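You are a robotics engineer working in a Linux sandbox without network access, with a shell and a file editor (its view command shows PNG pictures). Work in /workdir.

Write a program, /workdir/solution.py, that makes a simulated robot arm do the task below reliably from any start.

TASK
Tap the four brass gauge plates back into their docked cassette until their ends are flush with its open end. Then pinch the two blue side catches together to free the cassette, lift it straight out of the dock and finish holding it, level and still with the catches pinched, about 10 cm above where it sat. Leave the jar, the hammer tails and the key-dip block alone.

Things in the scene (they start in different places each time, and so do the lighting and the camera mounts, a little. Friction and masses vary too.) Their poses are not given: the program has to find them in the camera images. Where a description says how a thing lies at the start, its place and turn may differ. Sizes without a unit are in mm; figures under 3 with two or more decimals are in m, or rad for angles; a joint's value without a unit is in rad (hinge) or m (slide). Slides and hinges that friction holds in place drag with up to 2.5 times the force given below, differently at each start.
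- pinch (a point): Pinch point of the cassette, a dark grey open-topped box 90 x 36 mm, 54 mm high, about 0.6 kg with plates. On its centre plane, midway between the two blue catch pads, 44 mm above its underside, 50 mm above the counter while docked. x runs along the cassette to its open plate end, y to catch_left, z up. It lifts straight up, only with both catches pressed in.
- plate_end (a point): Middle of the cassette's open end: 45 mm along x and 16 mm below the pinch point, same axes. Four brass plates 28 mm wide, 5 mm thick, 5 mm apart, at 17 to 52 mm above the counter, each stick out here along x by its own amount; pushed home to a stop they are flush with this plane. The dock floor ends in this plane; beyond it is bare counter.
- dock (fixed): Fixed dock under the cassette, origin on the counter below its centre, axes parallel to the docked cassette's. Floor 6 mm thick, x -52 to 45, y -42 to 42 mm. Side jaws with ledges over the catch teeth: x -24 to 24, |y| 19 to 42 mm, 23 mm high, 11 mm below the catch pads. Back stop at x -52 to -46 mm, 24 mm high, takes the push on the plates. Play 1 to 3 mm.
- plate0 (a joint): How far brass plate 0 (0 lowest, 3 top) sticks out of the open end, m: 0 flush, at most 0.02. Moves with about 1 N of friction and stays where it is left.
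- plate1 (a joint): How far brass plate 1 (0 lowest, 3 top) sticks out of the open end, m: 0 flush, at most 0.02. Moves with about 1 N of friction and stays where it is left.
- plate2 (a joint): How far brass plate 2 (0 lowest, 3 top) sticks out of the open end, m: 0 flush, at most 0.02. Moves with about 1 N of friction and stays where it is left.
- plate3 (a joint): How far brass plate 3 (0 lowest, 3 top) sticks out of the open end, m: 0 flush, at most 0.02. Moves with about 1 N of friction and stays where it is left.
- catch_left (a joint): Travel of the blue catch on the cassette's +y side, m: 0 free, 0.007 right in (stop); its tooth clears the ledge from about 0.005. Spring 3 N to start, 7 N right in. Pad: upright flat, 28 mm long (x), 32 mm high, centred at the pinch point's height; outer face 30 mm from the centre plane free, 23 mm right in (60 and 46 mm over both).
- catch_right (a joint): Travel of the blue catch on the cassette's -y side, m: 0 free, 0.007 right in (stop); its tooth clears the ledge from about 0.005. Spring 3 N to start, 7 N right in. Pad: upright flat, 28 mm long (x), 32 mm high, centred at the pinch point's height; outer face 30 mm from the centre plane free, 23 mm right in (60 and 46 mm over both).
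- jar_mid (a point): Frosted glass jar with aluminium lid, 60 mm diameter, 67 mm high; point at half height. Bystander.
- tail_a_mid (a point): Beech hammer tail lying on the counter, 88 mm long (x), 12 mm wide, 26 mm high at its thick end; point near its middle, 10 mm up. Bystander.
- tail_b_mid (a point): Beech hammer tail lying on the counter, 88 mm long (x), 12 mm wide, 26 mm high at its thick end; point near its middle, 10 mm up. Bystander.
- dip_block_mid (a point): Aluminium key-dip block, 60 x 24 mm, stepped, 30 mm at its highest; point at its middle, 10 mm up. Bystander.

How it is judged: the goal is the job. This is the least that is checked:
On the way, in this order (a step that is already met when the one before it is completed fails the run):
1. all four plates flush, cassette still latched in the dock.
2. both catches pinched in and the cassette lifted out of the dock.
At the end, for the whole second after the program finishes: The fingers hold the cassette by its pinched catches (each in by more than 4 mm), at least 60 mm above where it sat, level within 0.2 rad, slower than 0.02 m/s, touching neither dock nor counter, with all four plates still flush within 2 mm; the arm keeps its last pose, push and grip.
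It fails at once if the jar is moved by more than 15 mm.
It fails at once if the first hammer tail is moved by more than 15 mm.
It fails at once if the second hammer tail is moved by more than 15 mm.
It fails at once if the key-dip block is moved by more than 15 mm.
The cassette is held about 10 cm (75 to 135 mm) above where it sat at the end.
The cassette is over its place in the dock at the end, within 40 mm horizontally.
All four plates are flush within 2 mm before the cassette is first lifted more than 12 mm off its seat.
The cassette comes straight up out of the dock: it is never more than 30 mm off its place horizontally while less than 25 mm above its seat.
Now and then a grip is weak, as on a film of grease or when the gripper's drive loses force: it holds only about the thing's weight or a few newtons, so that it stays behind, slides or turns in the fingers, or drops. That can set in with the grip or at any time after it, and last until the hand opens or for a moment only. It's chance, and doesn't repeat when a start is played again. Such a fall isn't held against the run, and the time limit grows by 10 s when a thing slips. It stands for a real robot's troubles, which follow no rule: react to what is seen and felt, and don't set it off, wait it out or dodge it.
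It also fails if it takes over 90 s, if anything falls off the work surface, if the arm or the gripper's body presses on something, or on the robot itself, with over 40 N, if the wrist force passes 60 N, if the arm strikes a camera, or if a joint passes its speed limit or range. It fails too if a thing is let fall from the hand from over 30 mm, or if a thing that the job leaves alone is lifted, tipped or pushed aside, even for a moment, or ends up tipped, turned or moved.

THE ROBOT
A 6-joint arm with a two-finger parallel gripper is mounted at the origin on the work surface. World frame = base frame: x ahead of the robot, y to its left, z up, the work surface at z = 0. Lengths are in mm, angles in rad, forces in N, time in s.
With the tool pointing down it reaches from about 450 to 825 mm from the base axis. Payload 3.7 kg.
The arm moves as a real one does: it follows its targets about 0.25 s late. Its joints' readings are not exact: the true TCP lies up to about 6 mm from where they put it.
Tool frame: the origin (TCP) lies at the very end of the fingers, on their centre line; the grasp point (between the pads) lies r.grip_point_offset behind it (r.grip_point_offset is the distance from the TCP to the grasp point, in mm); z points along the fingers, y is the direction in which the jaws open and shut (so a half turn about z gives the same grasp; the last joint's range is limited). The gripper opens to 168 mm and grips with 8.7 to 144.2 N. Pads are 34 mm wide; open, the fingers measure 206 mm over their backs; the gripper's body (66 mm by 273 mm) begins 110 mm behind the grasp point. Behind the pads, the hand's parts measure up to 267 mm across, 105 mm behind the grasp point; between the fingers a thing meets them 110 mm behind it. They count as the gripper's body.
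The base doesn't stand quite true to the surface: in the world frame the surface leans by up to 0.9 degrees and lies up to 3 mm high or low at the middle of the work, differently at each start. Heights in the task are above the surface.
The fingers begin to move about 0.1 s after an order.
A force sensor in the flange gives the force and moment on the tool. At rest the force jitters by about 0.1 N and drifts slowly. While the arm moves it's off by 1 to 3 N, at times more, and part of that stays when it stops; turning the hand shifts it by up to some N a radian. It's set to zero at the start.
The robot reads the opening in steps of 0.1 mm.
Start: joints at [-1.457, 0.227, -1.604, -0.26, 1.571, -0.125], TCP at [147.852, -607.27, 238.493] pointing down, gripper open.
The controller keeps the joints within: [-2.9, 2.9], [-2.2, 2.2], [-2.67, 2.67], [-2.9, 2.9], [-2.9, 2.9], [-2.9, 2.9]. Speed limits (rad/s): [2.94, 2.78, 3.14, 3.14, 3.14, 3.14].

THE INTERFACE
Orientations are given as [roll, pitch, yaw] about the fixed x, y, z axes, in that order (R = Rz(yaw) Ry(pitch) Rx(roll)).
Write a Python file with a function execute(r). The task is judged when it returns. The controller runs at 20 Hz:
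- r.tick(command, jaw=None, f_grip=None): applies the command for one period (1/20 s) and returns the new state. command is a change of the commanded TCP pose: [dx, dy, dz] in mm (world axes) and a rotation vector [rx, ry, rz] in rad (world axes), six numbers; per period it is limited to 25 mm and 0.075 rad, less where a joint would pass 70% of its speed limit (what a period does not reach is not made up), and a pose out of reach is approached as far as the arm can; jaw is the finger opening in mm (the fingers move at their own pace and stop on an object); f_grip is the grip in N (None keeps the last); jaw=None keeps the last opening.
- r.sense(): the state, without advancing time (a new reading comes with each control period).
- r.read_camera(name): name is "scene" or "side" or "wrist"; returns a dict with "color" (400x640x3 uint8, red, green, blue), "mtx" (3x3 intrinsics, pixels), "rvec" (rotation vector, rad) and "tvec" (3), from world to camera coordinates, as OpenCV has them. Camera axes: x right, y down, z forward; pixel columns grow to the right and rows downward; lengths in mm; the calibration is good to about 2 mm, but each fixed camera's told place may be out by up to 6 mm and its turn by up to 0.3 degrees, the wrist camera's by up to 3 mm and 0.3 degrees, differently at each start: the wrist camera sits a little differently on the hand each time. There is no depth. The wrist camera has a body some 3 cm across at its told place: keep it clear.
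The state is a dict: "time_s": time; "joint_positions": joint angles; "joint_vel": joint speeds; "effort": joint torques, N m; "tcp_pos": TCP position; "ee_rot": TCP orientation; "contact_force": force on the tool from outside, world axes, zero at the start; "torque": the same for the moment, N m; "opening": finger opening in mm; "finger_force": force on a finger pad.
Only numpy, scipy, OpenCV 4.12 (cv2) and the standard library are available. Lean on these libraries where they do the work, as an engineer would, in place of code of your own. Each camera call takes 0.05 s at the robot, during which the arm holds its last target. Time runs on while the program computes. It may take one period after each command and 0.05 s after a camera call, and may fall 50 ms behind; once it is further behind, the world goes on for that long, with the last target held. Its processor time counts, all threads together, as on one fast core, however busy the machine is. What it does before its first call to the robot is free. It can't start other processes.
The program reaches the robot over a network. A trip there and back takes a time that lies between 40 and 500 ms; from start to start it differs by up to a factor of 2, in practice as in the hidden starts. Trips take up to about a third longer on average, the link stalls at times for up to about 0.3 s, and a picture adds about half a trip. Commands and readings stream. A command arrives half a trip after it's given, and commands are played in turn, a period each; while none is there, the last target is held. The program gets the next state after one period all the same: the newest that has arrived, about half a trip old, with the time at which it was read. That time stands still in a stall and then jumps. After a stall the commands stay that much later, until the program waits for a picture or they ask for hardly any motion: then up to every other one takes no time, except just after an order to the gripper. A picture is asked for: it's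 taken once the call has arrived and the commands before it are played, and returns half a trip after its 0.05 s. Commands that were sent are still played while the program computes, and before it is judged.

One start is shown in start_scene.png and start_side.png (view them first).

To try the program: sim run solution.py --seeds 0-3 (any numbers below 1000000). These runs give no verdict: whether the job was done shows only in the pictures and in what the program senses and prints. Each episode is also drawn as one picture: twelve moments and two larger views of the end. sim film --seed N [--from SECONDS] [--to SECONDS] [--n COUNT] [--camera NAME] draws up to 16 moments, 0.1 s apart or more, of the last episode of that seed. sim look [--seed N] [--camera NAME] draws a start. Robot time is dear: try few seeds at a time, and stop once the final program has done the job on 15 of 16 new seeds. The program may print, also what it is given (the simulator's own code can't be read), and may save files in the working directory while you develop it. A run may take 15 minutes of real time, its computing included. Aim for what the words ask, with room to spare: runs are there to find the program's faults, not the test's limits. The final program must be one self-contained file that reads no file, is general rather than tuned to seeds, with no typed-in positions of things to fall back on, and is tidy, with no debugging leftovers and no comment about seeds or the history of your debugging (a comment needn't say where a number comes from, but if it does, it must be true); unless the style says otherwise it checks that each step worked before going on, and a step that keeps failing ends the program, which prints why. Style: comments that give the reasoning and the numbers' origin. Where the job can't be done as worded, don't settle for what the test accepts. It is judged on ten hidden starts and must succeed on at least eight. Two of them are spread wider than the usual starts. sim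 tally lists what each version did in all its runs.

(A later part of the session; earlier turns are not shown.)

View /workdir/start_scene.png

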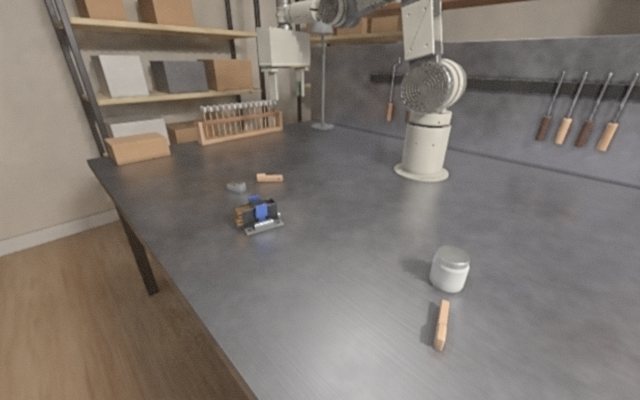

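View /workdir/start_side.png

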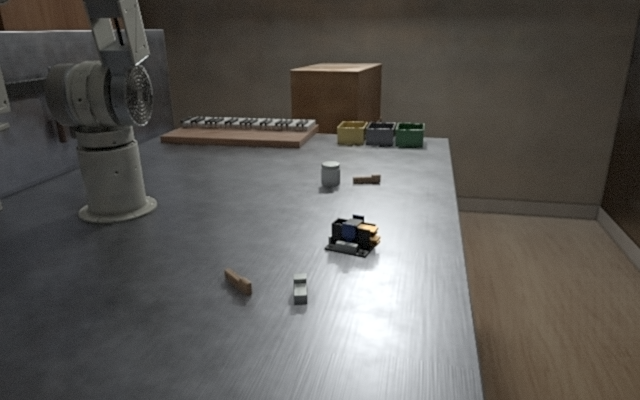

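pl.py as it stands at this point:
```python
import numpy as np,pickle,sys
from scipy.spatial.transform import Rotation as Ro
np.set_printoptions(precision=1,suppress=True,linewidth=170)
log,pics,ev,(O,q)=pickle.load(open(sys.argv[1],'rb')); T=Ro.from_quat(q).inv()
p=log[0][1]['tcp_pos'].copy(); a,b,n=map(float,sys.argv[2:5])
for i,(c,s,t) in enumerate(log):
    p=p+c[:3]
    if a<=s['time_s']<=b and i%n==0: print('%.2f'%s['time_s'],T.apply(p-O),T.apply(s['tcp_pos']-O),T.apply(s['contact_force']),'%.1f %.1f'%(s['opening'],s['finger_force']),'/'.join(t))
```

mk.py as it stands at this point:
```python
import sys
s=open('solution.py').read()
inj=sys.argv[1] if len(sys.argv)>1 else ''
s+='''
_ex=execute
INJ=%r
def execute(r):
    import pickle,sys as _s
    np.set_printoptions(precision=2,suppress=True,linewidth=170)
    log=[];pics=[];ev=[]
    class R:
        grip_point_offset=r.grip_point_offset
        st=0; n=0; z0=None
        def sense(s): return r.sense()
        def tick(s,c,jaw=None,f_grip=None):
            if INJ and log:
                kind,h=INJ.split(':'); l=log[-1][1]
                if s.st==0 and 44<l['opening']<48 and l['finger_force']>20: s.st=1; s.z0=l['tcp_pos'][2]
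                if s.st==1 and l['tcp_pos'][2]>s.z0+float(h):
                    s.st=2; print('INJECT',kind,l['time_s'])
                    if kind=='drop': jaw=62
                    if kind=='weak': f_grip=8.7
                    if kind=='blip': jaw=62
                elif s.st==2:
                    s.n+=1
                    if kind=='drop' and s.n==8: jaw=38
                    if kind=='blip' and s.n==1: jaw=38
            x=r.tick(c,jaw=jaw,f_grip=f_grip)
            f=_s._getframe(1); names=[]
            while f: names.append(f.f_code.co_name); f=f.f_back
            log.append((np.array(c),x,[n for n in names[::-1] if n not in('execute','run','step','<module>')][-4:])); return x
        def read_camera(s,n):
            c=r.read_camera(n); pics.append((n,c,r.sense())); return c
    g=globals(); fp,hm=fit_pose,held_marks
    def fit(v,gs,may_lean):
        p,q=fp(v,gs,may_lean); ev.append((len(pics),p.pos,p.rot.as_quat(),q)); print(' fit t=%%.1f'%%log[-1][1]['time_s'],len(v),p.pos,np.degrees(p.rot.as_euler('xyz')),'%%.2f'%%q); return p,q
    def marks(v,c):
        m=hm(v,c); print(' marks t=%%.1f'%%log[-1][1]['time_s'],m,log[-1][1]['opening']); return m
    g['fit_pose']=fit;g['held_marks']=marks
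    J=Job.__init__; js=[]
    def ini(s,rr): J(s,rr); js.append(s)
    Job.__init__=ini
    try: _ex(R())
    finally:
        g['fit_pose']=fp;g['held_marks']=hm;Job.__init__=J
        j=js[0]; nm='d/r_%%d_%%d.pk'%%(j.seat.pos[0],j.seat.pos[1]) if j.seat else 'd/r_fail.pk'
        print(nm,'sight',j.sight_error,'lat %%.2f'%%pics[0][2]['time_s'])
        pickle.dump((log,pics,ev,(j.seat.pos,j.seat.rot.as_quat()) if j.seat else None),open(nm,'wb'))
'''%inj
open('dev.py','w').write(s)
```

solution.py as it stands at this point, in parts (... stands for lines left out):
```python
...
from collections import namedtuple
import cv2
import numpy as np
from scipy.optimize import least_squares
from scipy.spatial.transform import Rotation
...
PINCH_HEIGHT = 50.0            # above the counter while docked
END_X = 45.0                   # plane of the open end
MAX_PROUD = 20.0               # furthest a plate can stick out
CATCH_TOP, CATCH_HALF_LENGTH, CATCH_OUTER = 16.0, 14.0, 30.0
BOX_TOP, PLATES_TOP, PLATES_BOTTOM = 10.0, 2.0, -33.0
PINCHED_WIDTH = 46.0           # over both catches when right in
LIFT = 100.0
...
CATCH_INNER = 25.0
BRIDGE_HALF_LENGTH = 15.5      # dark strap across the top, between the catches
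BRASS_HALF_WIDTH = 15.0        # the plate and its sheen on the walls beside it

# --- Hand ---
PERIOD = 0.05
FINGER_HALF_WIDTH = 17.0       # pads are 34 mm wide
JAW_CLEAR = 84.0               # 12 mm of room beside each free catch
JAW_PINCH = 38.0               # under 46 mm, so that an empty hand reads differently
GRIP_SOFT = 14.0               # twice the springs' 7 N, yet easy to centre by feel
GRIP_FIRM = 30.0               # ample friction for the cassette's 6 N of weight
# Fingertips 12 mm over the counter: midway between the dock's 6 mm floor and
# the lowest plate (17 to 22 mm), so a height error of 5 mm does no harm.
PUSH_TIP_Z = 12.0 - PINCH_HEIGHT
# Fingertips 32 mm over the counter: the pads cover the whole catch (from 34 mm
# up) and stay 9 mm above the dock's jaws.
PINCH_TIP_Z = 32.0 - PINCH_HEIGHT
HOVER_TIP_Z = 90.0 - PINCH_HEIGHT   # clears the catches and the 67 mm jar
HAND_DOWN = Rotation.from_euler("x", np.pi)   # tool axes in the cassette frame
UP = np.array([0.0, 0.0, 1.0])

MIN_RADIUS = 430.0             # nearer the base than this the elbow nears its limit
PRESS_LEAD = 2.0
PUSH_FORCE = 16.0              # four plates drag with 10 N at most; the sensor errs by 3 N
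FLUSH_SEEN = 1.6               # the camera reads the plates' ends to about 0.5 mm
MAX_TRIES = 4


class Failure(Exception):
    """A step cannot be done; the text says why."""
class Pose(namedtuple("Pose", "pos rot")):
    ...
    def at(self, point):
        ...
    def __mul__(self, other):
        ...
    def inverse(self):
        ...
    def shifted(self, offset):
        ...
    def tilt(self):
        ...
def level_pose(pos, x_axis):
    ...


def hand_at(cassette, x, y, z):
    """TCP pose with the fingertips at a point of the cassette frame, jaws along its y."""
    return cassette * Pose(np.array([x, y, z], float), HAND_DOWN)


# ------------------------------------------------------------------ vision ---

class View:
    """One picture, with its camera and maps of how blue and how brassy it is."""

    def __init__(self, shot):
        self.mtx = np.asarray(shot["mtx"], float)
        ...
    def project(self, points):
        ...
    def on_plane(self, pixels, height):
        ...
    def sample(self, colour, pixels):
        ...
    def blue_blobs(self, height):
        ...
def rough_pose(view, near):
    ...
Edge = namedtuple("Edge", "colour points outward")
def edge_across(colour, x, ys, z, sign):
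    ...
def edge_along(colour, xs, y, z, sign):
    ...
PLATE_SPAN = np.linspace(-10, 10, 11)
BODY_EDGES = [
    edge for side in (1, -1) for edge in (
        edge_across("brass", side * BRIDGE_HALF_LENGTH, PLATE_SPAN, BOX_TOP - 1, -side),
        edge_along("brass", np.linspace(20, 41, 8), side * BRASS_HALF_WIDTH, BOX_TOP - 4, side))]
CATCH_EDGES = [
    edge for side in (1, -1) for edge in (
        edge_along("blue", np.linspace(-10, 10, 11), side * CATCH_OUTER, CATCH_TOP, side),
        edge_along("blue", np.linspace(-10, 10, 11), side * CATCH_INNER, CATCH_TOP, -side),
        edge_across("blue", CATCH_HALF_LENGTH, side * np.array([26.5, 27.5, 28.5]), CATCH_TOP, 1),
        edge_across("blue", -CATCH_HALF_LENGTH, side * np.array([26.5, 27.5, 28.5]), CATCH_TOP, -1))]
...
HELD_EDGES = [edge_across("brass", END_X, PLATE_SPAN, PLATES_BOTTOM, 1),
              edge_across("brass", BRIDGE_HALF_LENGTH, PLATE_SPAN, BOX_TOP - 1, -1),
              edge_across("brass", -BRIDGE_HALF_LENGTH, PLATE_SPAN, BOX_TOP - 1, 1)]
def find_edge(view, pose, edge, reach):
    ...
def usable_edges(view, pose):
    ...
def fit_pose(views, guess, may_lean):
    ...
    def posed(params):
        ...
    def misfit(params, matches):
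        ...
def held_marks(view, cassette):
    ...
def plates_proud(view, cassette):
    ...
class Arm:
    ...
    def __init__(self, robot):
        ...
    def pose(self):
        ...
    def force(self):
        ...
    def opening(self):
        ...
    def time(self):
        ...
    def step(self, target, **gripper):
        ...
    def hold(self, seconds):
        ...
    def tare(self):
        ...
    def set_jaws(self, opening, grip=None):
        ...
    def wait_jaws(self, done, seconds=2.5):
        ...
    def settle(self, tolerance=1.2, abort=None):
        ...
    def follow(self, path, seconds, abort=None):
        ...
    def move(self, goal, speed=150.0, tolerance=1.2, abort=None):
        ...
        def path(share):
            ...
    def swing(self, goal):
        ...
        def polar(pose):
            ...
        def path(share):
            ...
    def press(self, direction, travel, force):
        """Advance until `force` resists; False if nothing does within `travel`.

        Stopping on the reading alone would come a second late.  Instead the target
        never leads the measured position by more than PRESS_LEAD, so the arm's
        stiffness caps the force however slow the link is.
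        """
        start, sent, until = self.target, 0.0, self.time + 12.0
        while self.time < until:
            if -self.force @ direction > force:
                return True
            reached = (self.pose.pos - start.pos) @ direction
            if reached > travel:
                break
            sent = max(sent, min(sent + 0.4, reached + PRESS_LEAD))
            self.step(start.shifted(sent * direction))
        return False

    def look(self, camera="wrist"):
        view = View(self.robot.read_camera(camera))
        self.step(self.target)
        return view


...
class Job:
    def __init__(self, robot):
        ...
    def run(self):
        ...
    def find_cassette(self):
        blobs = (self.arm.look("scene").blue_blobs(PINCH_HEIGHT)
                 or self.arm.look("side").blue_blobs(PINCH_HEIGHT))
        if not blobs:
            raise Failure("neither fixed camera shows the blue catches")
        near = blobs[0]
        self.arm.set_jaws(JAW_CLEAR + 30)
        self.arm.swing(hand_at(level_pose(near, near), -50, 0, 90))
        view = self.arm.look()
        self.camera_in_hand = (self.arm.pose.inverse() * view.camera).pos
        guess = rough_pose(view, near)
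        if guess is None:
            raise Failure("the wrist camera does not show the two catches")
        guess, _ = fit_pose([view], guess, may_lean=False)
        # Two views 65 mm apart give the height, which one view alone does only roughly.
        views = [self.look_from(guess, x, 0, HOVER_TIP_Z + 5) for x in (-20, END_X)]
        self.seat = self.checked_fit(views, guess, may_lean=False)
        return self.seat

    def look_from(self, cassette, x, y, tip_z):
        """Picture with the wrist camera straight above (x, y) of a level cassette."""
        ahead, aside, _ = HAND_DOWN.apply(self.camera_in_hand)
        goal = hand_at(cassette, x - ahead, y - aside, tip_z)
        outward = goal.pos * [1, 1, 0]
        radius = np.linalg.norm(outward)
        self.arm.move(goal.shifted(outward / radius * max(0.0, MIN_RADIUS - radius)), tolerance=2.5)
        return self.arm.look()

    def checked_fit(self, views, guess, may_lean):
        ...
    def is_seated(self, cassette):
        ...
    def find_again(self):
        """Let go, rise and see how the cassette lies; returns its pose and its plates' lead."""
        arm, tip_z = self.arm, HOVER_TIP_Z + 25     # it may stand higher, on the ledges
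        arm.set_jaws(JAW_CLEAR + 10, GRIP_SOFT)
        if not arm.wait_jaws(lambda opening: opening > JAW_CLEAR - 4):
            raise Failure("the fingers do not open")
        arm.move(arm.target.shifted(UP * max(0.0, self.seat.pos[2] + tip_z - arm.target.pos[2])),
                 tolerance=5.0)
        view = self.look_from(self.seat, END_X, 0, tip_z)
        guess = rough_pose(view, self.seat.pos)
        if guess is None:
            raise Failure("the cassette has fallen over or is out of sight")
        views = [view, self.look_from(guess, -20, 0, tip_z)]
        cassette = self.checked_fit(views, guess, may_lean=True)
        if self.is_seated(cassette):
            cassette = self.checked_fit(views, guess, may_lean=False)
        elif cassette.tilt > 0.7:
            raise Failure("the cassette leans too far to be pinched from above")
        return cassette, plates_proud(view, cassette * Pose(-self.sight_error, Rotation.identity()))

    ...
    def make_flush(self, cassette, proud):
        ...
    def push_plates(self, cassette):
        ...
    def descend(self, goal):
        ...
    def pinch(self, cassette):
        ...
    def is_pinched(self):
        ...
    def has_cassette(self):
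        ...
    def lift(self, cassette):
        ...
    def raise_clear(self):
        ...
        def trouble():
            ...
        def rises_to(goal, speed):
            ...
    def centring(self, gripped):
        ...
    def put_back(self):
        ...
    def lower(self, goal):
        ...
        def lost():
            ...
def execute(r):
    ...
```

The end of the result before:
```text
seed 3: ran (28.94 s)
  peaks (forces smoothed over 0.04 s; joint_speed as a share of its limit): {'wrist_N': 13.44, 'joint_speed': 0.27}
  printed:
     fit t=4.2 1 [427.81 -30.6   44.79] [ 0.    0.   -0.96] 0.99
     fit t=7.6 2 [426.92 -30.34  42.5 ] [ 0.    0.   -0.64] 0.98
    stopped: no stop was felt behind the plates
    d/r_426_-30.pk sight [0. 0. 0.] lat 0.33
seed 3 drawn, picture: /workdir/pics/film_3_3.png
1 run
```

```bash
cd /workdir; python3 pl.py d/r_426_-30.pk 0 30 4 | cut -c1-150
```

View /workdir/pics/film_3_3.png

```text
0.38 [-272.6 -579.9  195.9] [-272.6 -579.9  195.9] [-0.2  0.3  0.2] 168.0 0.0 main/find_cassette/look
0.58 [-265.8 -576.   195.9] [-272.6 -579.9  195.9] [-0.4 -0.2  0. ] 168.0 0.0 main/find_cassette/swing/follow
0.77 [-237.1 -558.2  195.8] [-272.6 -579.9  195.9] [ 0.2 -0.2 -0.1] 168.0 0.0 main/find_cassette/swing/follow
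0.94 [-190.6 -524.2  195.7] [-272.3 -579.8  196.2] [-0.7 -0.6 -0.6] 156.1 0.0 main/find_cassette/swing/follow
1.18 [-134.8 -472.5  195. ] [-258.1 -571.5  196. ] [-1.2 -1.8 -1. ] 119.3 0.0 main/find_cassette/swing/follow
1.38 [ -79.6 -403.7  192.8] [-227.6 -552.   196. ] [-1.7 -1.5  1. ] 114.0 0.0 main/find_cassette/swing/follow
1.56 [ -34.5 -322.2  187.6] [-185.6 -520.4  196. ] [-1.5 -2.8 -1.2] 114.0 0.0 main/find_cassette/swing/follow
1.78 [  -5.6 -235.2  178.3] [-124.6 -461.9  195.2] [-0.  -1.2 -0.5] 114.0 0.0 main/find_cassette/swing/follow
1.96 [   5.8 -151.7  164.4] [ -78.  -401.9  193.1] [ 1.6 -2.9 -0.3] 114.0 0.0 main/find_cassette/swing/follow
2.18 [  3.  -79.1 146.6] [ -29.4 -311.4  187.1] [-0.1 -0.5 -0.8] 114.0 0.0 main/find_cassette/swing/follow
2.37 [ -8.2 -22.5 127.6] [  -4.6 -233.1  178.2] [1.1 1.6 0.4] 114.0 0.0 main/find_cassette/swing/follow
2.54 [-21.   16.3 110.9] [   5.9 -161.1  166.3] [-1.4 -0.3  0.7] 114.0 0.0 main/find_cassette/swing/follow
2.77 [-29.9  37.5 100.1] [  3.8 -80.4 147.1] [-0.5 -0.  -0.8] 114.0 0.0 main/find_cassette/swing/follow
2.98 [-32.1  42.2  97.5] [ -7.8 -21.2 127.4] [-1.3  0.7 -0.8] 114.0 0.0 main/find_cassette/swing/settle
3.18 [-32.1  42.2  97.5] [-19.9  15.4 112. ] [-2.   1.  -1.1] 114.0 0.0 main/find_cassette/swing/settle
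3.36 [-32.1  42.2  97.5] [-27.2  32.6 103.3] [-1.9 -0.4 -1.3] 114.0 0.0 main/find_cassette/swing/settle
3.58 [-32.1  42.2  97.5] [-30.8  39.3  99. ] [-2.1  0.1 -0.5] 114.0 0.0 main/find_cassette/swing/settle
4.26 [-30.3  38.3  94.6] [-32.1  42.   97.7] [-1.6 -0.1 -0.3] 114.0 0.0 find_cassette/look_from/move/follow
4.47 [-18.2  11.7  75.4] [-32.1  42.1  97.7] [-1.8  0.1 -0.4] 114.0 0.0 find_cassette/look_from/move/follow
4.67 [ -4.5 -18.5  53.6] [-30.5  40.8  97.6] [-2.   1.2  0.6] 114.0 0.0 find_cassette/look_from/move/follow
4.84 [ -0.5 -27.2  47.3] [-24.3  28.9  89.5] [-2.3  1.8 -1. ] 114.0 0.0 find_cassette/look_from/move/settle
5.04 [ -0.5 -27.2  47.3] [-13.7   3.8  70. ] [-0.7 -0.  -0.6] 114.0 0.0 find_cassette/look_from/move/settle
5.20 [ -0.5 -27.2  47.3] [ -8.1 -13.5  54.7] [-1.6 -1.2 -1.4] 114.0 0.0 find_cassette/look_from/move/settle
5.44 [ -0.5 -27.2  47.3] [ -2.3 -24.2  48.9] [-1.3 -0.2  0.2] 114.0 0.0 find_cassette/look_from/move/settle
5.66 [ -0.5 -27.2  47.3] [ -0.5 -26.4  48.6] [-1.5  0.  -0.4] 114.0 0.0 find_cassette/look_from/move/settle
6.34 [  0.3 -20.1  47.3] [ -0.5 -27.4  47.5] [-1.3  0.1 -0.2] 114.0 0.0 find_cassette/look_from/move/follow
6.53 [  0.5 -18.8  47.3] [ -0.5 -27.4  47.5] [-1.4  0.4 -0.1] 114.0 0.0 find_cassette/look_from/move/settle
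6.73 [  0.5 -18.8  47.3] [ -0.2 -25.4  47.5] [-1.1  0.1 -0.2] 114.0 0.0 find_cassette/look_from/move/settle
6.90 [  0.5 -18.8  47.3] [  0.2 -21.2  47.5] [-1.5 -0.1 -0.9] 114.0 0.0 find_cassette/look_from/move/settle
7.67 [  1.8 -18.6  47.2] [  0.5 -19.1  47.5] [-1.8 -0.3 -0.3] 114.0 0.0 make_flush/push_plates/move/follow
7.88 [ 29.3 -12.8  44.9] [  0.5 -19.   47.5] [-1.6 -0.5 -0. ] 114.0 0.0 make_flush/push_plates/move/follow
8.04 [70.7 -4.1 41.6] [  0.6 -19.   47.4] [-2.1 -0.4 -0.4] 111.5 0.0 make_flush/push_plates/move/follow
8.30 [90. -0. 40.] [ 15.7 -16.6  47.8] [-3.   0.   1.4] 73.9 0.0 make_flush/push_plates/move/follow
8.50 [90. -0. 40.] [ 43.3 -10.5  44.7] [-1.7 -0.4  0.2] 42.8 0.0 make_flush/push_plates/move/settle
8.69 [90. -0. 40.] [71.3 -4.2 41.2] [-0.3  0.6 -0.1] 12.8 0.0 make_flush/push_plates/move/settle
8.90 [90. -0. 40.] [84.6 -1.1 39.9] [-1.2 -0.3 -1. ] 0.5 0.0 make_flush/push_plates/move/settle
9.07 [90. -0. 40.] [88.5 -0.8 41.1] [-1.3  0.6 -0.5] 0.5 0.0 make_flush/push_plates/move/settle
9.30 [90.  -0.  36.4] [89.7 -0.4 40.6] [-2.1  0.1  0. ] 0.5 0.0 push_plates/descend/move/follow
9.47 [90.  -0.  26.3] [89.9 -0.3 40.3] [-2.1 -0.1 -0.2] 0.5 0.0 push_plates/descend/move/follow
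9.69 [90.  -0.  11.4] [90.4 -0.3 39.4] [-2.  -0.1  0. ] 0.5 0.0 push_plates/descend/move/follow
9.87 [90.  -0.  -5.3] [90.8 -0.3 34.9] [-1.8  0.2  0.3] 0.5 0.0 push_plates/descend/move/follow
10.10 [ 90.   -0.  -20.9] [90.3 -0.2 21.6] [-0.9  0.4 -0.1] 0.5 0.0 push_plates/descend/move/follow
10.29 [ 90.   -0.  -32.4] [90.1 -0.2  7.6] [-1.4 -1.1  0.6] 0.5 0.0 push_plates/descend/move/follow
10.43 [ 90.   -0.  -37.8] [90.1 -0.2 -3.5] [-2.8 -0.1 -0.7] 0.5 0.0 push_plates/descend/move/follow
10.69 [ 90.  -0. -38.] [ 89.9  -0.2 -22.2] [-1.5 -0.2 -0.3] 0.5 0.0 push_plates/descend/move/settle
10.90 [ 90.  -0. -38.] [ 89.9  -0.1 -32.3] [-1.8 -0.5 -0.8] 0.5 0.0 push_plates/descend/move/settle
11.08 [ 90.  -0. -38.] [ 90.   -0.2 -35.9] [-1.2  0.3 -0.8] 0.5 0.0 push_plates/descend/move/settle
11.28 [ 90.  -0. -38.] [ 90.3  -0.2 -36.9] [-1.5 -0.1 -0.5] 0.5 0.0 push_plates/descend/move/settle
11.47 [ 90.  -0. -38.] [ 90.2  -0.2 -37.4] [-1.8  0.2 -0.4] 0.5 0.0 make_flush/push_plates/tare/hold
11.67 [ 89.4  -0.  -38. ] [ 90.1  -0.2 -37.7] [-1.5  0.  -0.4] 0.5 0.0 make_flush/push_plates/move/follow
11.90 [ 84.8  -0.  -38. ] [ 90.   -0.2 -37.8] [-1.8 -0.3 -0.5] 0.5 0.0 make_flush/push_plates/move/follow
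12.06 [ 77.5  -0.  -38. ] [ 89.9  -0.2 -37.9] [-1.5 -0.1  0. ] 0.5 0.0 make_flush/push_plates/move/follow
12.29 [ 70.7  -0.  -38. ] [ 87.    0.4 -38.7] [-1.2  0.2 -0.3] 0.5 0.0 make_flush/push_plates/move/follow
12.50 [ 67.1  -0.  -38. ] [ 82.    0.2 -38. ] [-1.  -0.1 -0.1] 0.5 0.0 make_flush/push_plates/move/follow
12.67 [ 67.  -0. -38.] [ 76.8  -0.1 -37.7] [-0.4  0.2 -1.1] 0.5 0.6 make_flush/push_plates/move/settle
12.88 [ 67.  -0. -38.] [ 71.4  -0.2 -37.4] [ 4.8  0.  -3. ] 0.5 3.0 make_flush/push_plates/move/settle
13.07 [ 67.  -0. -38.] [ 68.9  -0.2 -37.4] [ 4.3  0.4 -3.1] 0.5 3.0 make_flush/push_plates/move/settle
13.28 [ 66.1  -0.  -38. ] [ 67.9  -0.2 -37.4] [ 4.  -0.6 -2.7] 0.5 2.9 main/make_flush/push_plates/press
13.50 [ 65.6  -0.  -38. ] [ 67.6  -0.2 -37.5] [ 4.7  0.  -3. ] 0.5 2.9 main/make_flush/push_plates/press
13.70 [ 65.3  -0.  -38. ] [ 67.1  -0.2 -37.5] [ 4.7  0.1 -2.7] 0.5 2.9 main/make_flush/push_plates/press
13.85 [ 64.6  -0.  -38. ] [ 66.7  -0.2 -37.4] [ 4.4 -0.3 -2.6] 0.5 2.9 main/make_flush/push_plates/press
14.07 [ 64.3  -0.  -38. ] [ 66.2  -0.2 -37.5] [ 4.2  0.2 -2.8] 0.5 2.9 main/make_flush/push_plates/press
14.30 [ 63.9  -0.  -38. ] [ 65.9  -0.2 -37.3] [ 6.3  0.  -2.5] 0.5 3.8 main/make_flush/push_plates/press
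14.49 [ 63.7  -0.  -38. ] [ 65.6  -0.2 -37.2] [ 6.7  0.4 -2.4] 0.5 3.8 main/make_flush/push_plates/press
14.70 [ 63.2  -0.  -38. ] [ 65.1  -0.2 -37.2] [ 5.9  0.4 -2.4] 0.5 3.8 main/make_flush/push_plates/press
14.90 [ 62.9  -0.  -38. ] [ 64.8  -0.2 -37.2] [ 5.8  0.  -2.7] 0.5 3.8 main/make_flush/push_plates/press
14.93 [ 62.7  -0.  -38. ] [ 64.8  -0.1 -37.2] [ 6.1  0.2 -2.4] 0.5 3.8 main/make_flush/push_plates/press
15.30 [ 62.2  -0.  -38. ] [ 64.1  -0.2 -37.2] [ 6.1  0.1 -2.3] 0.5 3.8 main/make_flush/push_plates/press
15.49 [ 61.9  -0.  -38. ] [ 63.9  -0.1 -37.2] [ 5.9 -0.  -2.8] 0.5 3.8 main/make_flush/push_plates/press
15.63 [ 61.8  -0.  -38. ] [ 63.7  -0.1 -37.2] [ 6.4  0.2 -2.2] 0.5 3.8 main/make_flush/push_plates/press
15.90 [ 61.2  -0.  -38. ] [ 63.1  -0.1 -37.2] [ 5.9  0.2 -2.4] 0.5 3.8 main/make_flush/push_plates/press
16.10 [ 60.9  -0.  -38. ] [ 62.9  -0.1 -37.2] [ 6.8  0.3 -2.6] 0.5 3.8 main/make_flush/push_plates/press
16.29 [ 60.6  -0.  -38. ] [ 62.5  -0.1 -37.2] [ 6.3  0.  -2.1] 0.5 3.8 main/make_flush/push_plates/press
16.49 [ 60.2  -0.  -38. ] [ 62.1  -0.2 -37.2] [ 6.2  0.1 -2.3] 0.5 3.8 main/make_flush/push_plates/press
16.70 [ 60.  -0. -38.] [ 62.   -0.1 -37. ] [ 7.8  0.2 -2.1] 0.5 4.6 main/make_flush/push_plates/press
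16.89 [ 60.  -0. -38.] [ 62.   -0.1 -36.8] [ 8.8  0.3 -3. ] 0.5 5.4 main/make_flush/push_plates/press
17.09 [ 59.9  -0.  -38. ] [ 61.9  -0.  -36.6] [10.6  0.6 -2.8] 0.5 6.0 main/make_flush/push_plates/press
17.29 [ 59.9  -0.  -38. ] [ 61.9  -0.  -36.5] [11.1  0.4 -3.1] 0.5 6.2 main/make_flush/push_plates/press
17.48 [ 59.9  -0.  -38. ] [ 61.9   0.  -36.5] [11.3  0.2 -2.8] 0.5 6.4 main/make_flush/push_plates/press
17.69 [ 59.9  -0.  -38. ] [ 61.9   0.  -36.5] [11.4  0.3 -3. ] 0.5 6.5 main/make_flush/push_plates/press
17.85 [ 59.9  -0.  -38. ] [ 61.9   0.  -36.5] [11.8  0.7 -2.7] 0.5 6.5 main/make_flush/push_plates/press
18.07 [ 59.9  -0.  -38. ] [ 61.9   0.  -36.5] [11.8  0.6 -2.8] 0.5 6.5 main/make_flush/push_plates/press
18.30 [ 59.9  -0.  -38. ] [ 61.9   0.  -36.5] [11.8  0.8 -3.5] 0.5 6.5 main/make_flush/push_plates/press
18.50 [ 59.9  -0.  -38. ] [ 61.9   0.  -36.5] [11.6  0.7 -3.1] 0.5 6.5 main/make_flush/push_plates/press
18.69 [ 59.9  -0.  -38. ] [ 61.9   0.  -36.5] [11.8  0.7 -3.1] 0.5 6.5 main/make_flush/push_plates/press
18.90 [ 59.9  -0.  -38. ] [ 61.9   0.  -36.5] [11.9  0.3 -2.7] 0.5 6.6 main/make_flush/push_plates/press
19.07 [ 59.9  -0.  -38. ] [ 61.9   0.  -36.5] [11.8  0.8 -3.4] 0.5 6.6 main/make_flush/push_plates/press
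19.30 [ 59.9  -0.  -38. ] [ 61.9   0.  -36.5] [11.7  0.7 -3. ] 0.5 6.6 main/make_flush/push_plates/press
19.50 [ 59.9  -0.  -38. ] [ 61.9   0.  -36.5] [11.5  0.2 -2.8] 0.5 6.6 main/make_flush/push_plates/press
19.70 [ 59.9  -0.  -38. ] [ 61.9   0.  -36.5] [12.1  0.6 -3. ] 0.5 6.6 main/make_flush/push_plates/press
19.84 [ 59.9  -0.  -38. ] [ 61.9   0.  -36.5] [12.   0.8 -3. ] 0.5 6.6 main/make_flush/push_plates/press
20.10 [ 59.9  -0.  -38. ] [ 61.9   0.  -36.5] [12.   0.4 -3.1] 0.5 6.6 main/make_flush/push_plates/press
20.28 [ 59.9  -0.  -38. ] [ 61.9   0.  -36.5] [12.1  0.6 -3.1] 0.5 6.6 main/make_flush/push_plates/press
20.48 [ 59.9  -0.  -38. ] [ 61.9   0.  -36.5] [11.8  0.5 -3.2] 0.5 6.6 main/make_flush/push_plates/press
20.69 [ 59.9  -0.  -38. ] [ 61.9   0.  -36.5] [12.1  0.6 -3.2] 0.5 6.6 main/make_flush/push_plates/press
20.89 [ 59.9  -0.  -38. ] [ 61.9   0.  -36.5] [11.8  0.4 -3. ] 0.5 6.6 main/make_flush/push_plates/press
21.09 [ 59.9  -0.  -38. ] [ 61.9  -0.  -36.5] [11.6  0.  -3.3] 0.5 6.6 main/make_flush/push_plates/press
21.27 [ 59.9  -0.  -38. ] [ 61.9   0.  -36.5] [11.7  0.8 -3.7] 0.5 6.6 main/make_flush/push_plates/press
21.48 [ 59.9  -0.  -38. ] [ 61.9   0.  -36.5] [12.   0.4 -3.5] 0.5 6.6 main/make_flush/push_plates/press
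21.69 [ 59.9  -0.  -38. ] [ 61.9   0.  -36.5] [11.8  0.8 -3. ] 0.5 6.6 main/make_flush/push_plates/press
21.83 [ 59.9  -0.  -38. ] [ 61.9   0.  -36.5] [11.6  0.4 -2.7] 0.5 6.6 main/make_flush/push_plates/press
22.10 [ 59.9  -0.  -38. ] [ 61.9  -0.  -36.5] [11.7  0.5 -2.9] 0.5 6.6 main/make_flush/push_plates/press
22.26 [ 59.9  -0.  -38. ] [ 61.9   0.  -36.5] [11.8  0.6 -3. ] 0.5 6.6 main/make_flush/push_plates/press
22.49 [ 59.9  -0.  -38. ] [ 61.9   0.  -36.5] [11.7  0.5 -3.3] 0.5 6.6 main/make_flush/push_plates/press
22.70 [ 59.9  -0.  -38. ] [ 61.9   0.  -36.5] [11.6  0.7 -3.1] 0.5 6.6 main/make_flush/push_plates/press
22.90 [ 59.9  -0.  -38. ] [ 61.9  -0.  -36.5] [11.7  0.5 -2.9] 0.5 6.6 main/make_flush/push_plates/press
23.10 [ 59.9  -0.  -38. ] [ 61.9   0.  -36.5] [11.5  0.6 -2.8] 0.5 6.6 main/make_flush/push_plates/press
23.26 [ 59.9  -0.  -38. ] [ 61.9   0.  -36.5] [11.7  0.5 -2.8] 0.5 6.6 main/make_flush/push_plates/press
23.44 [ 59.9  -0.  -38. ] [ 61.9   0.  -36.5] [12.2  0.7 -2.7] 0.5 6.6 main/make_flush/push_plates/press
23.68 [ 59.9  -0.  -38. ] [ 61.9   0.  -36.5] [11.7  0.7 -2.9] 0.5 6.6 main/make_flush/push_plates/press
23.88 [ 59.9  -0.  -38. ] [ 61.9   0.  -36.5] [11.7  0.7 -3.1] 0.5 6.6 main/make_flush/push_plates/press
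24.07 [ 59.9  -0.  -38. ] [ 61.9   0.  -36.5] [11.7  0.9 -3.2] 0.5 6.6 main/make_flush/push_plates/press
24.27 [ 59.9  -0.  -38. ] [ 61.9   0.  -36.5] [11.6  0.7 -3.3] 0.5 6.6 main/make_flush/push_plates/press
24.46 [ 59.9  -0.  -38. ] [ 61.9   0.  -36.5] [11.8  1.  -3.1] 0.5 6.6 main/make_flush/push_plates/press
24.65 [ 59.9  -0.  -38. ] [ 61.9   0.  -36.5] [12.1  0.8 -3. ] 0.5 6.6 main/make_flush/push_plates/press
24.89 [ 59.9  -0.  -38. ] [ 61.9   0.  -36.5] [11.7  0.5 -3.4] 0.5 6.6 main/make_flush/push_plates/press
25.09 [ 59.9  -0.  -38. ] [ 61.9   0.  -36.5] [11.8  0.4 -2.9] 0.5 6.6 main/make_flush/push_plates/press
25.27 [ 64.9  -0.  -38. ] [ 61.9   0.  -36.5] [11.8  0.7 -2.8] 0.5 6.6 make_flush/push_plates/move/follow
25.49 [ 69.9  -0.  -38. ] [ 61.9   0.  -36.5] [12.   0.6 -3.1] 0.5 6.6 make_flush/push_plates/move/settle
25.70 [ 69.9  -0.  -38. ] [ 62.1  -0.1 -36.9] [ 0.3 -0.1 -2.3] 0.5 1.2 make_flush/push_plates/move/settle
25.88 [ 69.9  -0.  -38. ] [ 65.9  -0.5 -37.7] [-1.6 -0.1  0.1] 0.5 0.0 make_flush/push_plates/move/settle
26.09 [ 69.9  -0.  -31.8] [ 68.7  -0.2 -38. ] [-1.9  0.6 -1.1] 0.5 0.0 make_flush/push_plates/move/follow
26.30 [69.9 -0.   6.6] [ 69.6  -0.2 -37.8] [-1.8  0.3 -0.6] 0.5 0.0 make_flush/push_plates/move/follow
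26.48 [69.9 -0.  38.4] [ 68.6   0.1 -37.7] [-1.7  0.2 -1.6] 0.5 0.0 make_flush/push_plates/move/follow
26.69 [69.9 -0.  40. ] [ 68.5   0.1 -19.5] [-1.2  0.2 -2.1] 0.5 0.0 make_flush/push_plates/move/settle
26.90 [69.9 -0.  40. ] [71.8 -0.6 16.4] [-1.4 -0.2 -0.3] 0.5 0.0 make_flush/push_plates/move/settle
27.06 [69.9 -0.  40. ] [72.4 -0.6 33.3] [-0.9 -0.5  0.4] 0.5 0.0 make_flush/push_plates/move/settle
27.27 [69.9 -0.  40. ] [69.9 -0.1 37.2] [-1.7 -0.1 -0.5] 0.5 0.0 main/make_flush/push_plates/set_jaws
```

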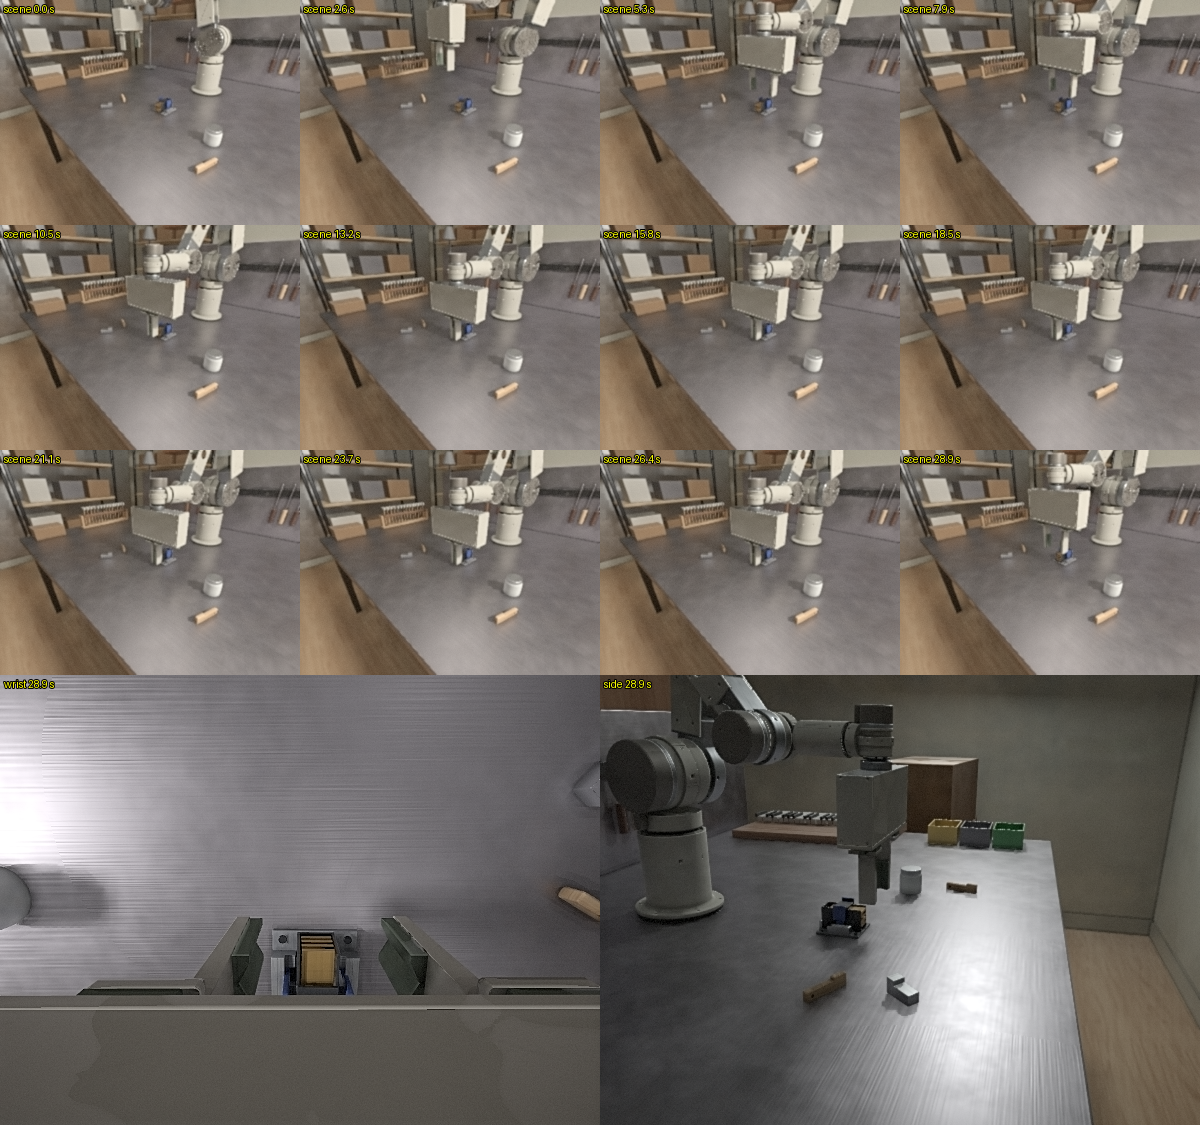

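```bash
cd /workdir; python3 - <<'E'
s=open('solution.py').read()
def rep(a,b):
    global s
    assert a in s,a
    s=s.replace(a,b)
rep('''        outward = goal.pos * [1, 1, 0]
        radius = np.linalg.norm(outward)
        self.arm.move(goal.shifted(outward / radius * max(0.0, MIN_RADIUS - radius)), tolerance=2.5)
''','''        self.arm.move(reachable(goal), tolerance=2.5)
''')
rep('''# ------------------------------------------------------------------ vision''','''def reachable(hand):
    """Near the base the elbow only stays inside its limit if the hand is held higher."""
    return hand.shifted(UP * max(0.0, 400.0 - np.hypot(*hand.pos[:2])))


# ------------------------------------------------------------------ vision''')
rep("MIN_RADIUS = 430.0             # nearer the base than this the elbow nears its limit\n","")
rep("hand_at(level_pose(near, near), -50, 0, 90))","reachable(hand_at(level_pose(near, near), -40, 0, 90)))")
rep("for x in (-20, END_X)]","for x in (END_X, END_X + 65)]")
rep("self.look_from(guess, -20, 0, tip_z)]","self.look_from(guess, END_X + 65, 0, tip_z)]")
rep("        view = self.look_from(self.seat, END_X, 0, tip_z)","        arm.set_jaws(JAW_LOOK)\n        view = self.look_from(self.seat, END_X, 0, tip_z)")
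rep("set_jaws(JAW_CLEAR + 30)","set_jaws(JAW_LOOK)")
rep("JAW_PINCH = 38.0 ","JAW_LOOK = 120.0               # keeps the fingers out of the camera's way\nJAW_PINCH = 38.0 ")
rep("PRESS_LEAD = 2.0\n","")
a=s.index("        never leads the measured position"); b=s.index("    def look(self")
s=s[:a]+'''        leads the measured position by only 2.5 mm, so the arm's sideways stiffness
        (measured: about 7 N/mm) caps the force however slow the link is.  The lead
        grows by 1 mm/s only while the hand stands still.
        """
        start, sent = self.target, 0.0
        mark, mark_time = -np.inf, self.time
        while -self.force @ direction < force:
            reached = (self.pose.pos - start.pos) @ direction
            if reached > mark + 0.3:
                mark, mark_time = reached, self.time
            stood = self.time - mark_time
            if reached > travel or stood > 4.0:
                return False
            sent = max(sent, min(sent + 0.4, reached + 2.5 + max(0.0, stood - 0.5)))
            self.step(start.shifted(sent * direction))
        return True

'''+s[b:]
rep("PUSH_FORCE = 16.0 ","PUSH_FORCE = 15.0 ")
open('solution.py','w').write(s)
m=open('mk.py').read()
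m=m.replace("    J=Job.__init__;","""    D=Job.descend
    def desc(s,goal):
        ok=D(s,goal); a=s.arm
        if INJ=='touch:999' and a.opening<3:
            a.move(goal.shifted(-5*UP),20.); a.tare(); t=a.target; z=t.pos[2]
            while a.force[2]<4 and z>t.pos[2]-16:
                z=min(z,max(z-.15,a.pose.pos[2]-1.2)); a.step(Pose(np.array([*t.pos[:2],z]),t.rot))
            print('TIP HEIGHT',goal.pos[2]-a.pose.pos[2]); a.move(goal,30.)
        return ok
    Job.descend=desc
    J=Job.__init__;""").replace("Job.__init__=J\n","Job.__init__=J;Job.descend=D\n")
open('mk.py','w').write(m)
E
python3 mk.py touch:999; sim run dev.py --seeds 3-6
```

```text
seed 3: ran (38.02 s)
  peaks (forces smoothed over 0.04 s; joint_speed as a share of its limit): {'wrist_N': 49.57, 'joint_speed': 0.27}
  printed:
     fit t=4.2 1 [427.87 -30.46  45.19] [ 0.    0.   -0.96] 1.00
     fit t=8.0 2 [427.08 -30.35  42.58] [ 0.    0.   -0.88] 0.95
    TIP HEIGHT 7.8789080858948175
     fit t=25.8 1 [425.48 -30.62  41.28] [ 0.    0.   -0.66] 1.00
    pushed: the plates' ends are seen +1.5 mm from the open end
     marks t=31.6 [-1.5   0.75 -2.5 ] 44.704
     marks t=33.5 [ 0.25  0.75 -2.5 ] 44.577
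     marks t=36.4 [ 0.5   0.75 -2.5 ] 44.577
    done: plates flush, cassette held by its catches 10 cm over the dock
    d/r_426_-30.pk sight [1.25 0.   0.  ] lat 0.33
seed 4: ran (44.54 s)
  peaks (forces smoothed over 0.04 s; joint_speed as a share of its limit): {'wrist_N': 35.17, 'joint_speed': 0.28}
  printed:
     fit t=5.3 1 [531.86 101.93  50.34] [  0.     0.   -15.42] 1.00
     fit t=10.4 2 [530.84 101.51  47.58] [  0.     0.   -15.28] 0.92
    TIP HEIGHT 7.795512641446846
     fit t=30.5 1 [529.55 101.68  47.2 ] [  0.     0.   -15.26] 0.89
    pushed: the plates' ends are seen +0.0 mm from the open end
     marks t=36.9 [-8.5 -1.5 -0.5] 44.704
     marks t=39.4 [-8.5  -1.25 -0.5 ] 44.577
     marks t=42.8 [-8.5 -1.5 -0.5] 44.577
    done: plates flush, cassette held by its catches 10 cm over the dock
    d/r_528_102.pk sight [-0.92  0.    0.  ] lat 0.56
seed 5: ran (47.68 s)
  peaks (forces smoothed over 0.04 s; joint_speed as a share of its limit): {'wrist_N': 21.66, 'joint_speed': 0.28}
  printed:
     fit t=5.1 1 [532.69 135.98  49.71] [  0.     0.   -13.61] 0.99
     fit t=9.6 2 [531.45 134.7   46.89] [  0.     0.   -14.12] 0.96
    TIP HEIGHT 8.758096562401343
     fit t=30.8 1 [530.04 135.1   46.66] [  0.     0.   -13.81] 0.95
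    pushed: the plates' ends are seen +0.2 mm from the open end
     marks t=40.9 [ 3.25 -2.5   1.5 ] 44.704
     marks t=42.9 [ 3.25 -2.5   2.25] 44.449999999999996
     marks t=46.0 [ 3.25 -2.5   2.5 ] 44.449999999999996
    done: plates flush, cassette held by its catches 10 cm over the dock
    d/r_527_135.pk sight [-2.28  1.55  0.  ] lat 0.51
seed 6: ran (43.53 s)
  peaks (forces smoothed over 0.04 s; joint_speed as a share of its limit): {'wrist_N': 23.64, 'joint_speed': 0.28}
  printed:
     fit t=4.8 1 [555.39  72.57  52.34] [ 0.    0.   -6.58] 1.00
     fit t=8.8 2 [553.97  72.9   50.31] [ 0.    0.   -6.75] 0.97
    TIP HEIGHT 11.166348829002189
     fit t=31.2 1 [552.82  72.95  51.37] [ 0.    0.   -6.89] 0.99
    pushed: the plates' ends are seen +0.5 mm from the open end
     marks t=37.0 [-8.75  0.5  -2.5 ] 44.704
     marks t=38.9 [-8.75  0.5  -1.75] 44.449999999999996
     marks t=41.9 [-9.5  -0.25 -1.5 ] 44.577
    done: plates flush, cassette held by its catches 10 cm over the dock
    d/r_552_73.pk sight [0.02 0.   0.  ] lat 0.38
seed 3 drawn, picture: /workdir/pics/film_7_3.png
seed 4 drawn, picture: /workdir/pics/film_7_4.png
seed 5 drawn, picture: /workdir/pics/film_7_5.png
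seed 6 drawn, picture: /workdir/pics/film_7_6.png
4 run
```

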